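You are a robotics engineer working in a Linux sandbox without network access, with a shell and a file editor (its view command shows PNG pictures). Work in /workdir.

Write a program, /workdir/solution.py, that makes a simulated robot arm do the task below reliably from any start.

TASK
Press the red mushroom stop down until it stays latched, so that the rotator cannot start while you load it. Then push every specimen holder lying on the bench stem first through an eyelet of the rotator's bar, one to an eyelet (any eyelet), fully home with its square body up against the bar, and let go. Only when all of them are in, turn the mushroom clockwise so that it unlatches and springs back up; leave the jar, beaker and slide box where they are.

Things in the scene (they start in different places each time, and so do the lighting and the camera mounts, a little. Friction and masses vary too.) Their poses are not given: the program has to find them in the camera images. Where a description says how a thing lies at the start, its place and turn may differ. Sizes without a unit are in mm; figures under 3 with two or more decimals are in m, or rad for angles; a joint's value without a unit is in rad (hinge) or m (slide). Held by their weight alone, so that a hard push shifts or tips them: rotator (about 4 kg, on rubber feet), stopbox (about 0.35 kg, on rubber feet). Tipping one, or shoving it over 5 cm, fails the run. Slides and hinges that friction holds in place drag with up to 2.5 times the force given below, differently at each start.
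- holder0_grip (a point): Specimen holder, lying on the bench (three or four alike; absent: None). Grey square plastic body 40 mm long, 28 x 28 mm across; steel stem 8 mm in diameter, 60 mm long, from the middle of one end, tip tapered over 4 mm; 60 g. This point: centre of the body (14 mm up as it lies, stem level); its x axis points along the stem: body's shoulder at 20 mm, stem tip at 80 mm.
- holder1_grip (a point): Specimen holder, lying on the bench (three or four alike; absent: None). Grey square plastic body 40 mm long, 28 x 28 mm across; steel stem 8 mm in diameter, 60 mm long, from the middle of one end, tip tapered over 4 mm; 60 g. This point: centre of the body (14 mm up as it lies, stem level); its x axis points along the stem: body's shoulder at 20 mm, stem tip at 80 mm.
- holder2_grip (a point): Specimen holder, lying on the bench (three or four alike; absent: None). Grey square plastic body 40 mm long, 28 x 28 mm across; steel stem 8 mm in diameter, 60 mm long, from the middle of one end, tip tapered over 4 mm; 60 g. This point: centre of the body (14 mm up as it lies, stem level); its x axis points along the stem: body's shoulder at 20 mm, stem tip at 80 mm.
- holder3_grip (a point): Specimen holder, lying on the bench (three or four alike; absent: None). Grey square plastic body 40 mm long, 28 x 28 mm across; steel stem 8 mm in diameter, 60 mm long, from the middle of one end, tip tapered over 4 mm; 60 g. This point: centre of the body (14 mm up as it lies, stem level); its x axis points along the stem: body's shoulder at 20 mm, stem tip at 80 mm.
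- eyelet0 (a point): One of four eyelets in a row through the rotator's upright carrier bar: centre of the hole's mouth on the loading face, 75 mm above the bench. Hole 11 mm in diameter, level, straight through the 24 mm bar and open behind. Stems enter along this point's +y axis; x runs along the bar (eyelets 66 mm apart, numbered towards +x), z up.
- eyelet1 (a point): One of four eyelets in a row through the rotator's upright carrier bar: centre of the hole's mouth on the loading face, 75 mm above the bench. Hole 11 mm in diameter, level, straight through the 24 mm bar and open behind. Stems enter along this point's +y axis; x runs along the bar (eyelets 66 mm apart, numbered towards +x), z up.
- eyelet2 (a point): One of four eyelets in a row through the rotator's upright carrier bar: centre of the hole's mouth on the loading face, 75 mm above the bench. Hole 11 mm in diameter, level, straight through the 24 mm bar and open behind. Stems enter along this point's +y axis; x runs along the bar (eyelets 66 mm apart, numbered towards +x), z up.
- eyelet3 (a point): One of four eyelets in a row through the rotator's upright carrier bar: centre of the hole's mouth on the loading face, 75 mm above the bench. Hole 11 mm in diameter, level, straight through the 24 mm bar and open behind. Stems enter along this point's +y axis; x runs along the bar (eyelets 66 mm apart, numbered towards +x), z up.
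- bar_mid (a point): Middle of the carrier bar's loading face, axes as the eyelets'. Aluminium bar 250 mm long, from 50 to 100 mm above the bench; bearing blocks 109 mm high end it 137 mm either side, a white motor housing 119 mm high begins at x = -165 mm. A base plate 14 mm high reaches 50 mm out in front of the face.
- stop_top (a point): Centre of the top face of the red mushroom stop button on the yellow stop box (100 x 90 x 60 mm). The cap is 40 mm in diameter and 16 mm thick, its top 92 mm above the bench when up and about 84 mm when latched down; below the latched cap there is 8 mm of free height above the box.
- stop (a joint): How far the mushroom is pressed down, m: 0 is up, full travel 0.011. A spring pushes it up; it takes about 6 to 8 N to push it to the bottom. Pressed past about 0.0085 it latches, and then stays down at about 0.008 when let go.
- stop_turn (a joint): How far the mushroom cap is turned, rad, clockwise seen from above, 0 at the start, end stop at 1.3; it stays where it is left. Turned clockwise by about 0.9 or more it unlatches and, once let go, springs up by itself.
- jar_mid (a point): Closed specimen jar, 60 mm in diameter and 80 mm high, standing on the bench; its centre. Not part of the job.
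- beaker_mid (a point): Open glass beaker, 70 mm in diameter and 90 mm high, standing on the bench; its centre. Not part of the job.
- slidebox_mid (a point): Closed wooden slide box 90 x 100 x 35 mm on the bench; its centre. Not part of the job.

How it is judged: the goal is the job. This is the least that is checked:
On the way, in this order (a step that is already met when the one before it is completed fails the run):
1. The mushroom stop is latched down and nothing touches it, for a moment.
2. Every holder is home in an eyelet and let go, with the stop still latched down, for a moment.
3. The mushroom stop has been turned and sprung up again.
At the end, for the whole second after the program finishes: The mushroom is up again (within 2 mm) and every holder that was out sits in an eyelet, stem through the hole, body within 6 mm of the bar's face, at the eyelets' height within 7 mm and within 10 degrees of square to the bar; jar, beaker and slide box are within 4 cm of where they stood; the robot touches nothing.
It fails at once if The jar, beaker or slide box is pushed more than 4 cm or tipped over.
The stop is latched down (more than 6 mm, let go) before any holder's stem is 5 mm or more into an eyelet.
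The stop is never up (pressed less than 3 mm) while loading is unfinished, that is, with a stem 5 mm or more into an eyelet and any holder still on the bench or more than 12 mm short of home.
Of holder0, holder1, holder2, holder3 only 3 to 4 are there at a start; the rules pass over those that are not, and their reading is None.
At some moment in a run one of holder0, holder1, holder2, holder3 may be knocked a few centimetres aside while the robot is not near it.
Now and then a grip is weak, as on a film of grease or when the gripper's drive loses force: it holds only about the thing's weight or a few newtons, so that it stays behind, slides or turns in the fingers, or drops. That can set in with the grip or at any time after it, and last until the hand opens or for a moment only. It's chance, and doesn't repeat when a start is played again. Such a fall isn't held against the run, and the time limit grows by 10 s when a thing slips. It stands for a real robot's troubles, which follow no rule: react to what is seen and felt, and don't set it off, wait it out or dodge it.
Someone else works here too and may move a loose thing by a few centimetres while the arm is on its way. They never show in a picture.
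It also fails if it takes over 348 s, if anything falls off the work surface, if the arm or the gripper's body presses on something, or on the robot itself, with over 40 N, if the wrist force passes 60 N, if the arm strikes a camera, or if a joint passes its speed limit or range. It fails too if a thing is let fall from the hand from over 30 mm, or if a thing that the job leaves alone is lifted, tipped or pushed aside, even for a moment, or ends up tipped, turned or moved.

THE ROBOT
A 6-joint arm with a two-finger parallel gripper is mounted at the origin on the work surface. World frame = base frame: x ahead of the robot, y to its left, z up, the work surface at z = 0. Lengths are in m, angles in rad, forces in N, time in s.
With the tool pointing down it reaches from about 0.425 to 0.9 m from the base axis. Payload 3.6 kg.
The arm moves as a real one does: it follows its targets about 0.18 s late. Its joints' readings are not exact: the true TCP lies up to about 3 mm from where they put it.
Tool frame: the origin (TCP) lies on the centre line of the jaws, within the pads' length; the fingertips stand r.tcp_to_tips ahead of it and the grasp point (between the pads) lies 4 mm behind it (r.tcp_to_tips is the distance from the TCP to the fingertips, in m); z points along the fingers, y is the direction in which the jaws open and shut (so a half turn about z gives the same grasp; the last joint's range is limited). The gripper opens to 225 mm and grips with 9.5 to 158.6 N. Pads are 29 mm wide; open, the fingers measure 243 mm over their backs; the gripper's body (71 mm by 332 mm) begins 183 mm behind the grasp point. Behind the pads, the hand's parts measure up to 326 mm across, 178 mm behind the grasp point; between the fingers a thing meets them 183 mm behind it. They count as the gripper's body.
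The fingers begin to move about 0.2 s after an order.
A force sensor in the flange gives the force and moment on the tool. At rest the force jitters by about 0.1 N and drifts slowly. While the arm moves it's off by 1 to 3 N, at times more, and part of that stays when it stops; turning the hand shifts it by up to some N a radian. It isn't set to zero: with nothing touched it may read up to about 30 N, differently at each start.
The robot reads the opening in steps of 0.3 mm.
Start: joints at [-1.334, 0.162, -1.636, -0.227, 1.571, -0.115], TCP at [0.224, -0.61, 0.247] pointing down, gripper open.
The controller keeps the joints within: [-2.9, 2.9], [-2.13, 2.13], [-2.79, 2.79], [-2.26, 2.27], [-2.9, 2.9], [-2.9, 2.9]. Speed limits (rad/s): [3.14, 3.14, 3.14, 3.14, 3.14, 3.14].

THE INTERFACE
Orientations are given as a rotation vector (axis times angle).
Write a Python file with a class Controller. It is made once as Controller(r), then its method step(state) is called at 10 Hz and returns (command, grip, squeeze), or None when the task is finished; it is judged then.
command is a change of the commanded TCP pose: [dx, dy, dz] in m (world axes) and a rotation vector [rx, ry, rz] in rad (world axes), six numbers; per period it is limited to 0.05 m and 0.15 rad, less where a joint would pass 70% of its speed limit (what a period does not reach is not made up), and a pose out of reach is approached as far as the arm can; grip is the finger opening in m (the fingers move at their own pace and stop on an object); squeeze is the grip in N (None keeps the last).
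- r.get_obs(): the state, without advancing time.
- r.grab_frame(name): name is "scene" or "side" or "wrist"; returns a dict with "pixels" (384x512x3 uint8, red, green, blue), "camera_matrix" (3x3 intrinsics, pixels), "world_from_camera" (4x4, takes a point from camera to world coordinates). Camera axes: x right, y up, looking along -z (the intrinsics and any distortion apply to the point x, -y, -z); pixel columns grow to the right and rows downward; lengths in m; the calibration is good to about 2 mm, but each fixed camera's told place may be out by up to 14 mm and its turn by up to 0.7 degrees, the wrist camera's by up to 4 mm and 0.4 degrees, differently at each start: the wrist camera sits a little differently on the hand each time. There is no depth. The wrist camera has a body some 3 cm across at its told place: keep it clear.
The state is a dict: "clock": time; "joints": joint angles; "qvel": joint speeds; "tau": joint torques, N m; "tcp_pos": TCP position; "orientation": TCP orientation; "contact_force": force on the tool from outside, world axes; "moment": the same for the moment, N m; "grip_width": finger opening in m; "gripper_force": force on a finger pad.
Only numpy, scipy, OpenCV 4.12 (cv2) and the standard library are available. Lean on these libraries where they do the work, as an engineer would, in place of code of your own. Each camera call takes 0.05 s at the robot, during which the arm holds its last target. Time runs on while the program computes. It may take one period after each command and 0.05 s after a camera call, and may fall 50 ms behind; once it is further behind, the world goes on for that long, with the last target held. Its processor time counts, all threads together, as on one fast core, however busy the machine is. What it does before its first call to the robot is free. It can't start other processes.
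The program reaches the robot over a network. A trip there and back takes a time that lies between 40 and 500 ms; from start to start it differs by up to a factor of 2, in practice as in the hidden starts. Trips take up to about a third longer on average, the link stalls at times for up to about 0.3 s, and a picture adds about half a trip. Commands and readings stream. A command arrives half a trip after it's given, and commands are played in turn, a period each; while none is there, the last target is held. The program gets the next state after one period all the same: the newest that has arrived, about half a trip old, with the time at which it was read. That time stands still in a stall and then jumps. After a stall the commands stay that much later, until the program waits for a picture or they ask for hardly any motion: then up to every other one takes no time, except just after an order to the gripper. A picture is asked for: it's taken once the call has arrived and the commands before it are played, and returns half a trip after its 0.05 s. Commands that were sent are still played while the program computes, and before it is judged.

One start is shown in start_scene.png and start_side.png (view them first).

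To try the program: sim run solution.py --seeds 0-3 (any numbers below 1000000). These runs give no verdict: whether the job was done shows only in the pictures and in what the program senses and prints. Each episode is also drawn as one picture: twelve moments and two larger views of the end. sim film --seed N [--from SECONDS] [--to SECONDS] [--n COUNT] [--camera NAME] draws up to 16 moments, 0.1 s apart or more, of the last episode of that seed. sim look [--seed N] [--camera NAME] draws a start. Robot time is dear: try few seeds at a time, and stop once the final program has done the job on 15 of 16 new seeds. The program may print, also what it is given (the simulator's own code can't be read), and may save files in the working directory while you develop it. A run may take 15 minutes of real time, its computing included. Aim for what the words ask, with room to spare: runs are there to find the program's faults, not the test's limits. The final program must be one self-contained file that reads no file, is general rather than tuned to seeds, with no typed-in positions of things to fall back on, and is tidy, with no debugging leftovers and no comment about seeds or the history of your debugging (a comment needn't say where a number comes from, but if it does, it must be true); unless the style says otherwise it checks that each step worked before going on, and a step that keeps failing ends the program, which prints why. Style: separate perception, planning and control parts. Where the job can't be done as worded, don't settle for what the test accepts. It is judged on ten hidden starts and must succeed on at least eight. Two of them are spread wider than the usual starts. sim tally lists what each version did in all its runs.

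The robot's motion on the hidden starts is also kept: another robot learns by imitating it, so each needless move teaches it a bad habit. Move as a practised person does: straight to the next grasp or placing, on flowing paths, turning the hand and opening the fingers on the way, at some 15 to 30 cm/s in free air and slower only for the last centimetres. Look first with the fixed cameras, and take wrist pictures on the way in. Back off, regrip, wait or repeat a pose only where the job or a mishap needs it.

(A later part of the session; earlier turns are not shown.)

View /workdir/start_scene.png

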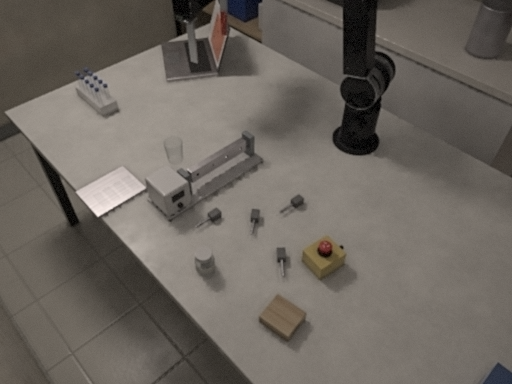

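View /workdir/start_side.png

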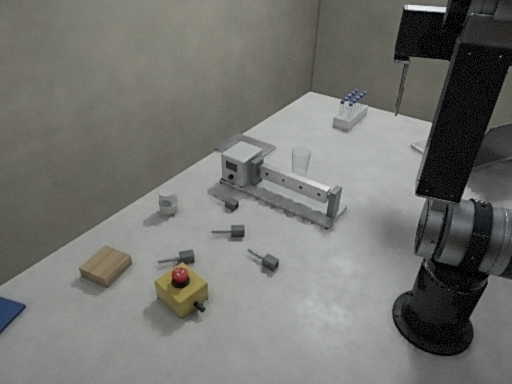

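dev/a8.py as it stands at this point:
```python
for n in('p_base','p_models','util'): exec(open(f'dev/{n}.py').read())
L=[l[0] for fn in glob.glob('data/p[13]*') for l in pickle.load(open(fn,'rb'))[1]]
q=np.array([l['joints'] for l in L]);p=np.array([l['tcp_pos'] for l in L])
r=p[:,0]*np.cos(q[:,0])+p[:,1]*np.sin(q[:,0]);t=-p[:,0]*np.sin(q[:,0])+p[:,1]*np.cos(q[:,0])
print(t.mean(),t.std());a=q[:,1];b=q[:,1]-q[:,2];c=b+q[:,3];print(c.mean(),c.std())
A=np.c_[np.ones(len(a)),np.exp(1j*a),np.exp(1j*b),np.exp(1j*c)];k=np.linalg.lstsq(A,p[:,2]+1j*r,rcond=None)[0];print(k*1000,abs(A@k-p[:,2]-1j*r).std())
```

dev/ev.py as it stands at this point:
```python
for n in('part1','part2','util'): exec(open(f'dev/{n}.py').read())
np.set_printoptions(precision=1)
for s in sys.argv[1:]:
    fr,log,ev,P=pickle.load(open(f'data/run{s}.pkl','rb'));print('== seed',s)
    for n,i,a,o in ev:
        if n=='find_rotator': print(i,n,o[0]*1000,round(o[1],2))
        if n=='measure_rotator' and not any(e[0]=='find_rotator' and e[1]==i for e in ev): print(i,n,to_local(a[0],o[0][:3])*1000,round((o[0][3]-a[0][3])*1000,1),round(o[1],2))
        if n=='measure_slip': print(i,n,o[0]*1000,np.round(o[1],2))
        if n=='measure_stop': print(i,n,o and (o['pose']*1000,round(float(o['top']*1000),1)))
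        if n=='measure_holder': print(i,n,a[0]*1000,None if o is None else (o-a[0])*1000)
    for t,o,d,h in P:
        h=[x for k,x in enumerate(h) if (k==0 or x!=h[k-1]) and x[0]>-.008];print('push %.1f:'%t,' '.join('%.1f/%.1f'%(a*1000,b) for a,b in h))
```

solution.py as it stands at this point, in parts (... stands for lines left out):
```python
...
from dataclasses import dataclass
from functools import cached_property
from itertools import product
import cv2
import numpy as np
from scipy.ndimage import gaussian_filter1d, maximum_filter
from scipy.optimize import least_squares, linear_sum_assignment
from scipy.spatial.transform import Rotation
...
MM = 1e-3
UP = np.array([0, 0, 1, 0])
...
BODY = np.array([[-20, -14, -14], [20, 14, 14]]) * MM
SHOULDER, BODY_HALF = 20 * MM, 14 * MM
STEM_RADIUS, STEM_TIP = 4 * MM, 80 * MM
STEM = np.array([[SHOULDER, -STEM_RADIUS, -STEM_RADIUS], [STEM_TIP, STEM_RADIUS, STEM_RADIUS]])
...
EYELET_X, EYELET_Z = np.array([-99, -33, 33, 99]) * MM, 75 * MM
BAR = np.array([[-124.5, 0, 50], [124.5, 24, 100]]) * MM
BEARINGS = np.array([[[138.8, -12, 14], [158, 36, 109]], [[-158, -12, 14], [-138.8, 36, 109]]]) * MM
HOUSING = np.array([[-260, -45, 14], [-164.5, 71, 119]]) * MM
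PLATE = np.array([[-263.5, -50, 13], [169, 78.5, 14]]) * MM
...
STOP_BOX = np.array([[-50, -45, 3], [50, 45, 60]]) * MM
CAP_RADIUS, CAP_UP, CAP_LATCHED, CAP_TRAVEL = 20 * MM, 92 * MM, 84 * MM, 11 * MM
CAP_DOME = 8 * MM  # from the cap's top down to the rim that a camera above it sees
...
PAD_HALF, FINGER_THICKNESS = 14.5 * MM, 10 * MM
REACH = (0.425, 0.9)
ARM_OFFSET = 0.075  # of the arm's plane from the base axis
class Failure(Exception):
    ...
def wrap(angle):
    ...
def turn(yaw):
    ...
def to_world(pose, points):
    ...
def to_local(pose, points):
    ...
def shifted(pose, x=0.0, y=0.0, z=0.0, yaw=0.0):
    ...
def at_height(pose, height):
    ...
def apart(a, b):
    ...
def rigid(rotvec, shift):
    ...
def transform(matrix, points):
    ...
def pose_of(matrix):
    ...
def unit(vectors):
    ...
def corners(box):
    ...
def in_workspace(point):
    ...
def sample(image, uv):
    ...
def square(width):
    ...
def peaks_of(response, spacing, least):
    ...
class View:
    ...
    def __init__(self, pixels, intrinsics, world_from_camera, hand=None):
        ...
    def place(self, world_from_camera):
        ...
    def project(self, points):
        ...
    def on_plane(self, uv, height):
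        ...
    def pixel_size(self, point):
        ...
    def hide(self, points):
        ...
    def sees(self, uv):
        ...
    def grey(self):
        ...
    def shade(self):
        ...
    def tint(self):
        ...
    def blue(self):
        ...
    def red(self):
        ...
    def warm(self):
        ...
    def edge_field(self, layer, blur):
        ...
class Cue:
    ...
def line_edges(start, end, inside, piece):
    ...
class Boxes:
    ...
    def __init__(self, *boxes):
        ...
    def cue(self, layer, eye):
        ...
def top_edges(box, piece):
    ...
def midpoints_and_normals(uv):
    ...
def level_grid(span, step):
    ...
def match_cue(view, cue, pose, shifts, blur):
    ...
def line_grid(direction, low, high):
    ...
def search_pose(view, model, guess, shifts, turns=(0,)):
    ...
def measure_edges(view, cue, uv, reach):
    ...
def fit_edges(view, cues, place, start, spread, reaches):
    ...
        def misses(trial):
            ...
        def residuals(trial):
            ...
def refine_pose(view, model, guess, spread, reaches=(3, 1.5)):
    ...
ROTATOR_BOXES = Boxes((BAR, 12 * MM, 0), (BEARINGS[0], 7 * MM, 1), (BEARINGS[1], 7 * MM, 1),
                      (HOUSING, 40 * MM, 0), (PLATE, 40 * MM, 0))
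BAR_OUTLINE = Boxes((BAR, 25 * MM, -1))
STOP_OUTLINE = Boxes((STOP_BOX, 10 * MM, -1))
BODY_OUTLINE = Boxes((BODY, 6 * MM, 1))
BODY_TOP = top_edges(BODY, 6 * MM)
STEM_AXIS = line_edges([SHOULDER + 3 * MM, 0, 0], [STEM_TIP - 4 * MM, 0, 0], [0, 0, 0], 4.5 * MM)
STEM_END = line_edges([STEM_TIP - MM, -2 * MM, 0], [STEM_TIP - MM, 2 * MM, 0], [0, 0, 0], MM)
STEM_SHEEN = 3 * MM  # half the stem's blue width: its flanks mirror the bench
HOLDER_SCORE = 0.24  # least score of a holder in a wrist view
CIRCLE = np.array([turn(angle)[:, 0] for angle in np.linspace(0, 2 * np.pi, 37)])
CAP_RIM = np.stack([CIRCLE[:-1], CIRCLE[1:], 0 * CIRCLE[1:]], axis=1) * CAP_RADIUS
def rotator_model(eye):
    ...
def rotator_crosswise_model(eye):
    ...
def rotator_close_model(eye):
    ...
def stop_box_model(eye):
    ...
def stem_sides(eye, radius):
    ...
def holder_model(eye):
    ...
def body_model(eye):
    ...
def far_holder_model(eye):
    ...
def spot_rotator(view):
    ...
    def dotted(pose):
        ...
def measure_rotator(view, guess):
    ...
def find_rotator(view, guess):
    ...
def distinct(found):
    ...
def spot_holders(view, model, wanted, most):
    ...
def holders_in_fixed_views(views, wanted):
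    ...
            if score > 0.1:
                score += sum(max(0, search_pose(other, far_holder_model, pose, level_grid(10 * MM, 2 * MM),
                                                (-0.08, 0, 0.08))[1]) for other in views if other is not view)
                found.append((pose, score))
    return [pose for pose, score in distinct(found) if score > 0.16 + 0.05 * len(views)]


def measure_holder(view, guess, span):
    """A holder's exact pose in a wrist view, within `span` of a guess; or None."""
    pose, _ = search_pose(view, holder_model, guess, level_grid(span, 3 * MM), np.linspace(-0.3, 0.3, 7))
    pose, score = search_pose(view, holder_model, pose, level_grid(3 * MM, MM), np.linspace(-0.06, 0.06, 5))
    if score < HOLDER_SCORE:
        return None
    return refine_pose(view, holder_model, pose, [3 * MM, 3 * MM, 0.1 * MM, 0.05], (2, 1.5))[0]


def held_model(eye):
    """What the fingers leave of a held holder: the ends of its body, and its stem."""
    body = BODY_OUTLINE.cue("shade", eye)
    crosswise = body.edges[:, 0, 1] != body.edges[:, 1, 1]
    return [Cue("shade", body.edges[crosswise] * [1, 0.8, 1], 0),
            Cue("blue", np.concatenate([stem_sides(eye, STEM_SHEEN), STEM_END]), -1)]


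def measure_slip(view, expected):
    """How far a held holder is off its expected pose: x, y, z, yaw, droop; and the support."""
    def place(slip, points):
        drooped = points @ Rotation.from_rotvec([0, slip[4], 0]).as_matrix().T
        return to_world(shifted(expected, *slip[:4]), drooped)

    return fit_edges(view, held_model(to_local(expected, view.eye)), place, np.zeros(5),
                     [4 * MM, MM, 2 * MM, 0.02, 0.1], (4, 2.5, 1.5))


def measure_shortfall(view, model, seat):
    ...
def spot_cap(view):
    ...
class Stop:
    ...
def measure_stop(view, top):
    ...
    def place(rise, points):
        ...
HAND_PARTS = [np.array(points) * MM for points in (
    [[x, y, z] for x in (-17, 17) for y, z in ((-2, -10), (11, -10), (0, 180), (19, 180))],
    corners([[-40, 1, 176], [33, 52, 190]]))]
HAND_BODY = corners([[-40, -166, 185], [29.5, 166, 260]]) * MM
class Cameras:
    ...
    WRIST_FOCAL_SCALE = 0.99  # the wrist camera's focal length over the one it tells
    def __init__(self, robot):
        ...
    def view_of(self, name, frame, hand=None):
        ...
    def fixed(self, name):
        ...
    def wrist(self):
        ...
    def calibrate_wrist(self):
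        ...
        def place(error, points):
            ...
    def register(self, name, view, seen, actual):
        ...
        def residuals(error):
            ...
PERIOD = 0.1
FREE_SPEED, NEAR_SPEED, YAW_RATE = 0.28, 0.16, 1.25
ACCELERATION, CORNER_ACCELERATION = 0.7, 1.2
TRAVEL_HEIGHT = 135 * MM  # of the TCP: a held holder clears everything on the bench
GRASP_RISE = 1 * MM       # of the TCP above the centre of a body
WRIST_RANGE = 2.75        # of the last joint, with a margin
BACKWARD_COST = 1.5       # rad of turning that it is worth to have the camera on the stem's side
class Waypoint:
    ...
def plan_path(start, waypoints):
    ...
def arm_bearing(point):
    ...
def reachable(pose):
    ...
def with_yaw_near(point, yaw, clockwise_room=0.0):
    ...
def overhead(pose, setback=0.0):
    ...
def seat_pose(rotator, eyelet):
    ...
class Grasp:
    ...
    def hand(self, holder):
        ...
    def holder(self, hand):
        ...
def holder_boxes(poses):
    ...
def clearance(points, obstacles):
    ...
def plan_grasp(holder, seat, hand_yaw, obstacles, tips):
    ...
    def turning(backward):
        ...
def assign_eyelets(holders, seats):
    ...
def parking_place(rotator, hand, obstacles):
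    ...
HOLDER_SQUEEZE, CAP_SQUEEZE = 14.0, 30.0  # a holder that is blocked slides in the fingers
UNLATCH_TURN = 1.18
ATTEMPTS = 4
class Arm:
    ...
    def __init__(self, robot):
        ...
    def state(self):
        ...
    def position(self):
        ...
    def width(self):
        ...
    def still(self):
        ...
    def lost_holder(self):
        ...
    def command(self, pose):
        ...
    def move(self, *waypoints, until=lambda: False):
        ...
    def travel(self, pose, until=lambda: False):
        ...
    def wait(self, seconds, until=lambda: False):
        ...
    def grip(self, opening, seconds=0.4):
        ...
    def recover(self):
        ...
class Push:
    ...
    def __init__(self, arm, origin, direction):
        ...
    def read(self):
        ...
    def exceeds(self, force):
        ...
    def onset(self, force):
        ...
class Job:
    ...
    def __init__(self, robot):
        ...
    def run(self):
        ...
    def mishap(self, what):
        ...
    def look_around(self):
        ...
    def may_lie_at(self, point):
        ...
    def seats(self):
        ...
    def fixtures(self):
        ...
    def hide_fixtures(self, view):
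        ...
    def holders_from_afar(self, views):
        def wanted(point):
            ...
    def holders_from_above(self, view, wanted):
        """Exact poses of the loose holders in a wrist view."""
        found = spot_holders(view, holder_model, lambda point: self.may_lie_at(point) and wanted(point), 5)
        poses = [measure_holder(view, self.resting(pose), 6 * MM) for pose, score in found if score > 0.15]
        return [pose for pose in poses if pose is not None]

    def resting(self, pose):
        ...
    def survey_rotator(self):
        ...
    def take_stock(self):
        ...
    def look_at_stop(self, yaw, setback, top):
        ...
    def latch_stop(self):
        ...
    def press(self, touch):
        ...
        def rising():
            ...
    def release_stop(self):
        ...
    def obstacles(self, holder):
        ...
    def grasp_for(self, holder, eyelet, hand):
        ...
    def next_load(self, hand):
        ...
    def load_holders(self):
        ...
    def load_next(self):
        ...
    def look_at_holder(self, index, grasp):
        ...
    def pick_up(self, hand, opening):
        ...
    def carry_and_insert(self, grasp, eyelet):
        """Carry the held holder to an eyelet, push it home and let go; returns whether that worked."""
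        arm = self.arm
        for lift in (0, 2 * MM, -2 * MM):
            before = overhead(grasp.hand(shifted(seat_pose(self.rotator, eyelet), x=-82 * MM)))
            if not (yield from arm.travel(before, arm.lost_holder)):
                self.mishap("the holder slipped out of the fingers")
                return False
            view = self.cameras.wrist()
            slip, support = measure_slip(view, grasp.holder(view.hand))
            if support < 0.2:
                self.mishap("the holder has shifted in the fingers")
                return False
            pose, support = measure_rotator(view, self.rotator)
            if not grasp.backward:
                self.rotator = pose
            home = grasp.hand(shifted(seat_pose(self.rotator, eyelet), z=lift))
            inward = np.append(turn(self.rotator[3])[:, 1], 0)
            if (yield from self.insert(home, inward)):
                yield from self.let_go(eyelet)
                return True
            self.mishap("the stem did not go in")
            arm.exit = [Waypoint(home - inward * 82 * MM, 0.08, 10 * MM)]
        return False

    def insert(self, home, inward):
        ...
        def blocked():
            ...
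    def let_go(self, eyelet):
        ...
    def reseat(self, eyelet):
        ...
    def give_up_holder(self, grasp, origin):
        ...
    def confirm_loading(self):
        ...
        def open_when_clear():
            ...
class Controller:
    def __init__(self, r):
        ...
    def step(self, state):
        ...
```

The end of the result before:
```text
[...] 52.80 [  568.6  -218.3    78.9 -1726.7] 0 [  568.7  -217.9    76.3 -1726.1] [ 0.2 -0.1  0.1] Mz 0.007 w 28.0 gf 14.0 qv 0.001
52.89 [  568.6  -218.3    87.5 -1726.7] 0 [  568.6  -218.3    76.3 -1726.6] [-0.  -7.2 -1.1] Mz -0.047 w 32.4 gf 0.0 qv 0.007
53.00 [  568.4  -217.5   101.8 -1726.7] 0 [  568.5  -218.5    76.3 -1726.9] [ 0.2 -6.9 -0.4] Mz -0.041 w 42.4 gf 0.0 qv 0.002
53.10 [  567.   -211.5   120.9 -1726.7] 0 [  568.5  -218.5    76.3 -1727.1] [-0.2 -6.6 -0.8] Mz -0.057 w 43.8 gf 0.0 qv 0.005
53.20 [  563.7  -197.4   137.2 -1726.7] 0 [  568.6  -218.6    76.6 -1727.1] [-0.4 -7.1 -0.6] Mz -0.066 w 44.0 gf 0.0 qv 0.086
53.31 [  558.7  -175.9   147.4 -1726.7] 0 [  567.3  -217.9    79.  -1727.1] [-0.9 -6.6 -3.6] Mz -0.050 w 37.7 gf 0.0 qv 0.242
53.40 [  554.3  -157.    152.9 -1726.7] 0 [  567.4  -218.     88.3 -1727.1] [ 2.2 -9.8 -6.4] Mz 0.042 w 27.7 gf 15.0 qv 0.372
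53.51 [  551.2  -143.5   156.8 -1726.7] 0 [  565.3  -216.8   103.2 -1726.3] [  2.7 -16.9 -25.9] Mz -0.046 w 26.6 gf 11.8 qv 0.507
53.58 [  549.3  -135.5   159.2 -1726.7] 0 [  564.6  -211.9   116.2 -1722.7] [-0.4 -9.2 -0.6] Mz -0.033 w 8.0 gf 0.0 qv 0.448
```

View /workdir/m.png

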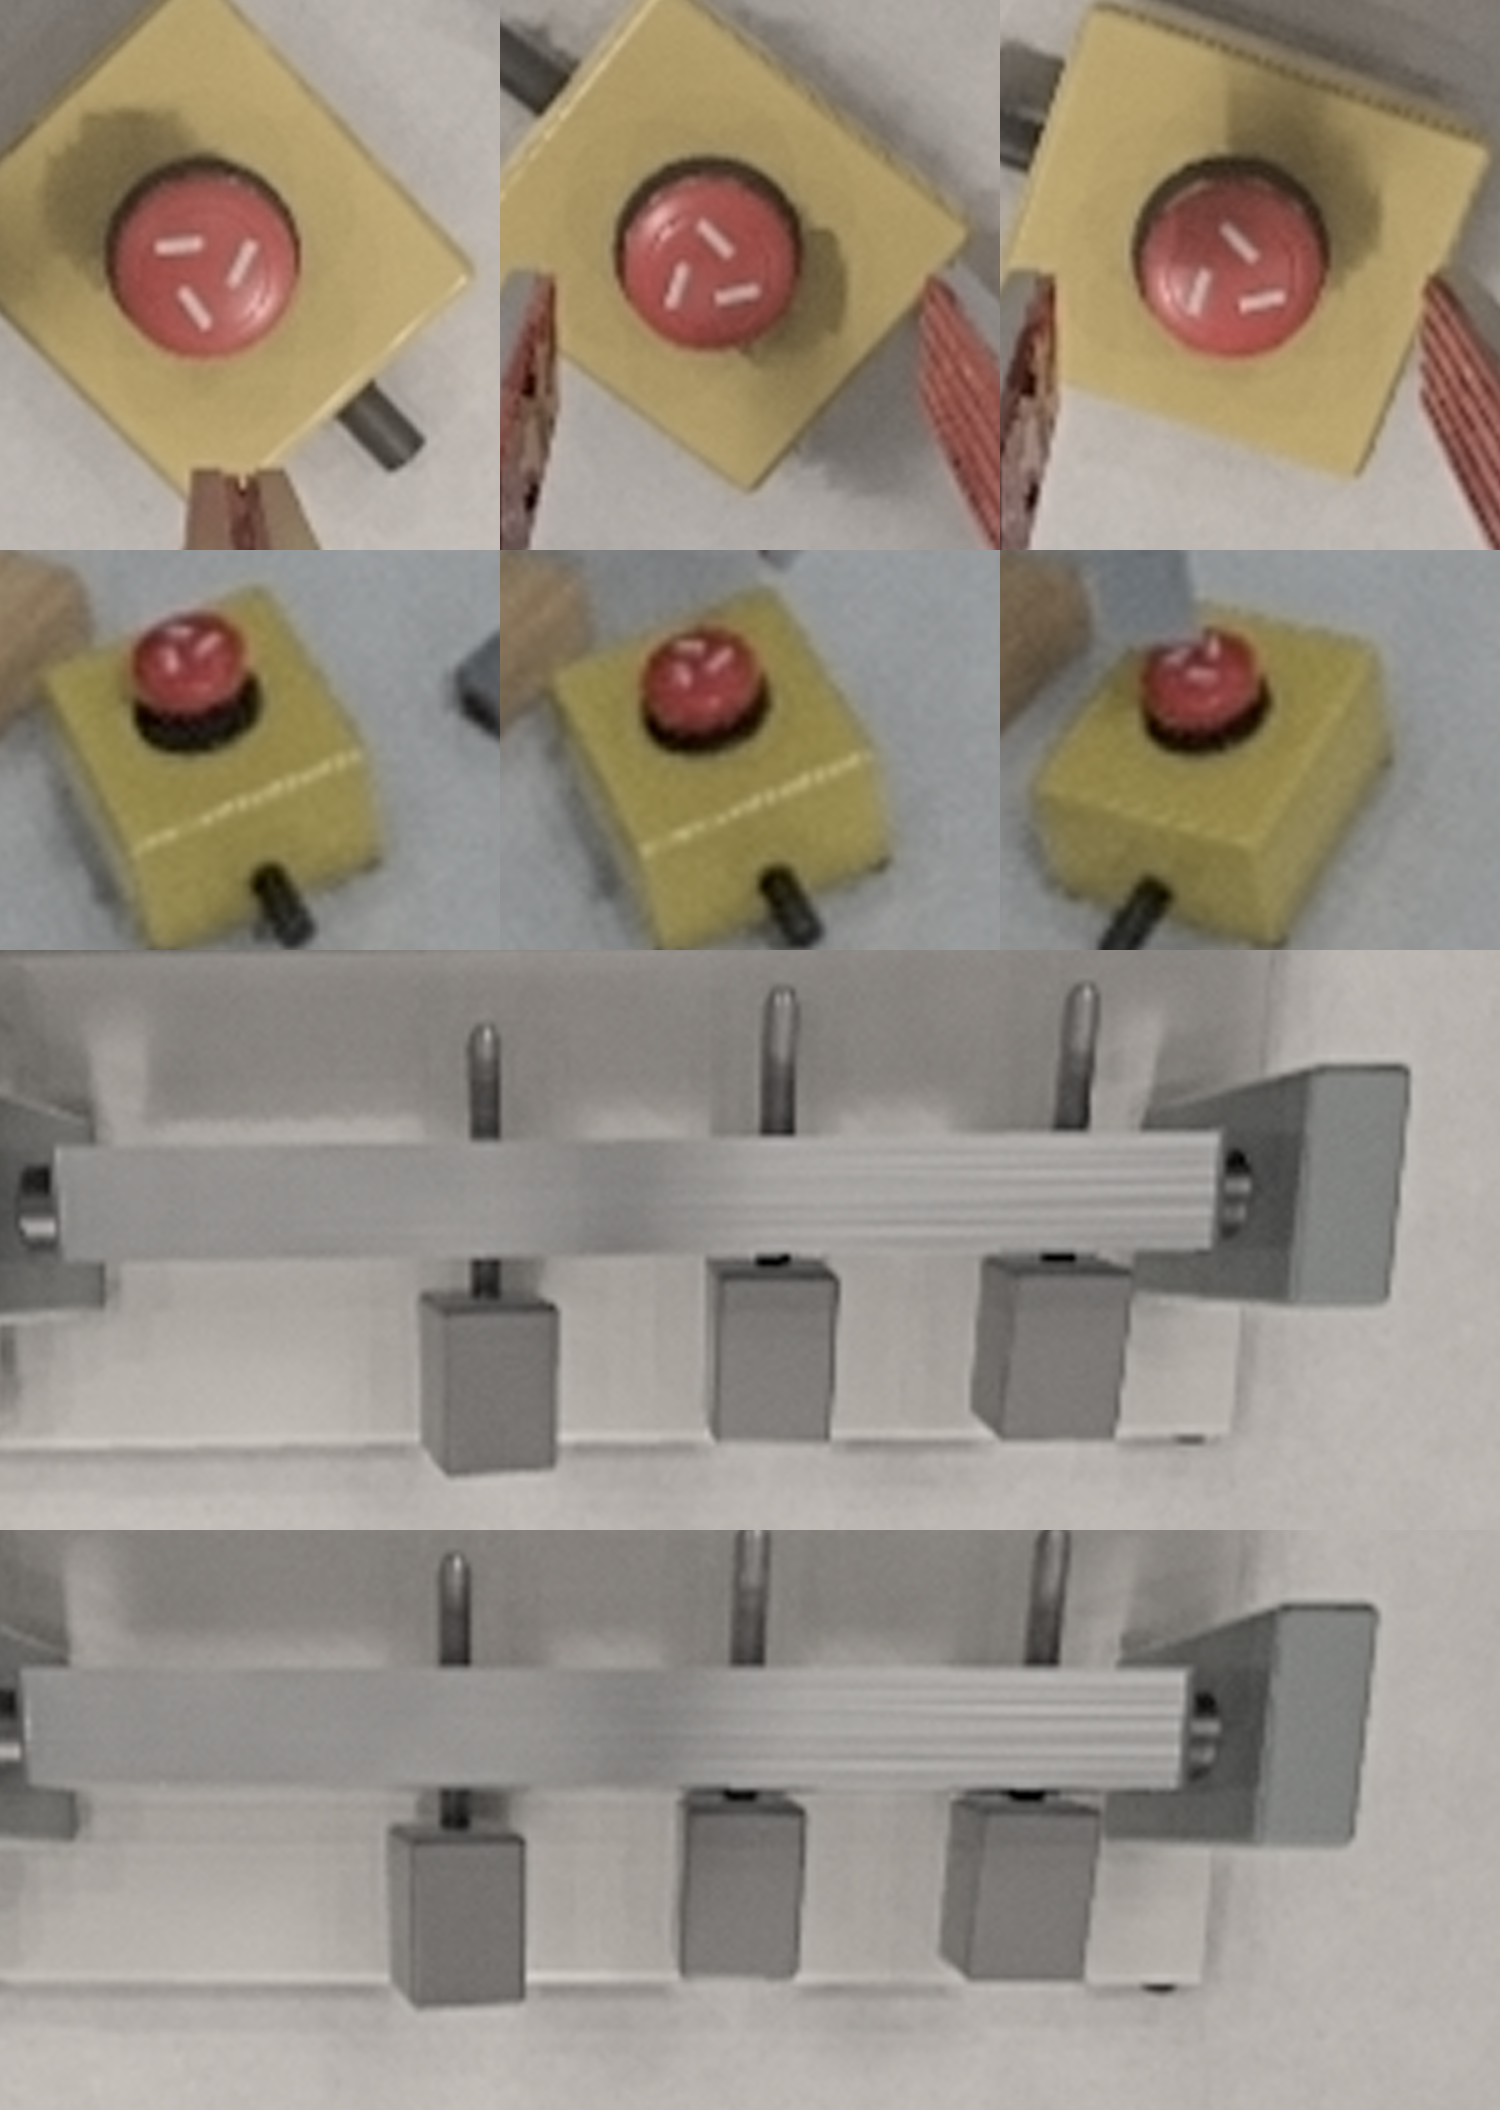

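```bash
cd /workdir; cat > dev/b3.py <<'E'
for n in('part1','part2','util'): exec(open(f'dev/{n}.py').read())
A=[];B=[];C=[]
for s in sys.argv[1:]:
    fr,log,ev,P=pickle.load(open(f'data/run{s}.pkl','rb'));c,W=cams(fr)
    for n,i,a,o in ev:
        if n=='measure_slip':
            v=W(fr[i]);im=big(v,4);b=im.copy();show(b,v,held_model,a[0],4);t=cv2.cvtColor(cv2.resize(np.clip(v.tint*2+80,0,255).astype(np.uint8),None,fx=4,fy=4),8)
            u=v.project(to_world(a[0],[.03,0,0]))*4;cut=lambda m:cv2.getRectSubPix(m,(200,520),tuple(u));A.append(cut(im));B.append(cut(b));C.append(cut(t))
        if n=='measure_holder' and i<20:
            v=W(fr[i]);p,_=search_pose(v,holder_model,a[0],level_grid(.03,.003),np.linspace(-.3,.3,7));p,sc=search_pose(v,holder_model,p,level_grid(.003,.001),np.linspace(-.06,.06,5))
            print(s,i,round(sc,2),[round(float(match_cue(v,cu,p,np.zeros((1,3)),.5)[0]),2) for cu in holder_model(to_local(p,v.eye))],sample(v.tint,v.project(to_world(p,[[0,0,.014],[.04,0,0],[.06,0,0]]))))
cv2.imwrite('m.png',np.vstack([np.hstack(x[:10]) for x in(A,B,C)]))
E
python3 dev/b3.py 1 2
```

View /workdir/m.png

```text
1 5 0.4 [0.43, 0.38] [40.58 33.84 32.22]
1 7 0.37 [0.34, 0.4] [37.84 25.36 26.6 ]
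1 9 0.44 [0.58, 0.31] [40.07 30.27 26.34]
1 11 0.37 [0.37, 0.38] [35.59 21.57 23.68]
2 5 0.29 [0.24, 0.34] [18.34 21.86 29.75]
2 7 0.23 [0.35, 0.12] [ 6.77 10.67  5.43]
2 7 0.23 [0.32, 0.13] [12.27 10.12  6.93]
2 10 0.26 [0.28, 0.24] [10.31 16.81 11.58]
2 13 0.37 [0.46, 0.29] [10.57 19.61 22.27]
2 18 0.23 [0.35, 0.1] [13.59  5.22 13.66]
2 18 0.23 [0.36, 0.09] [13.15  0.77 14.34]
```

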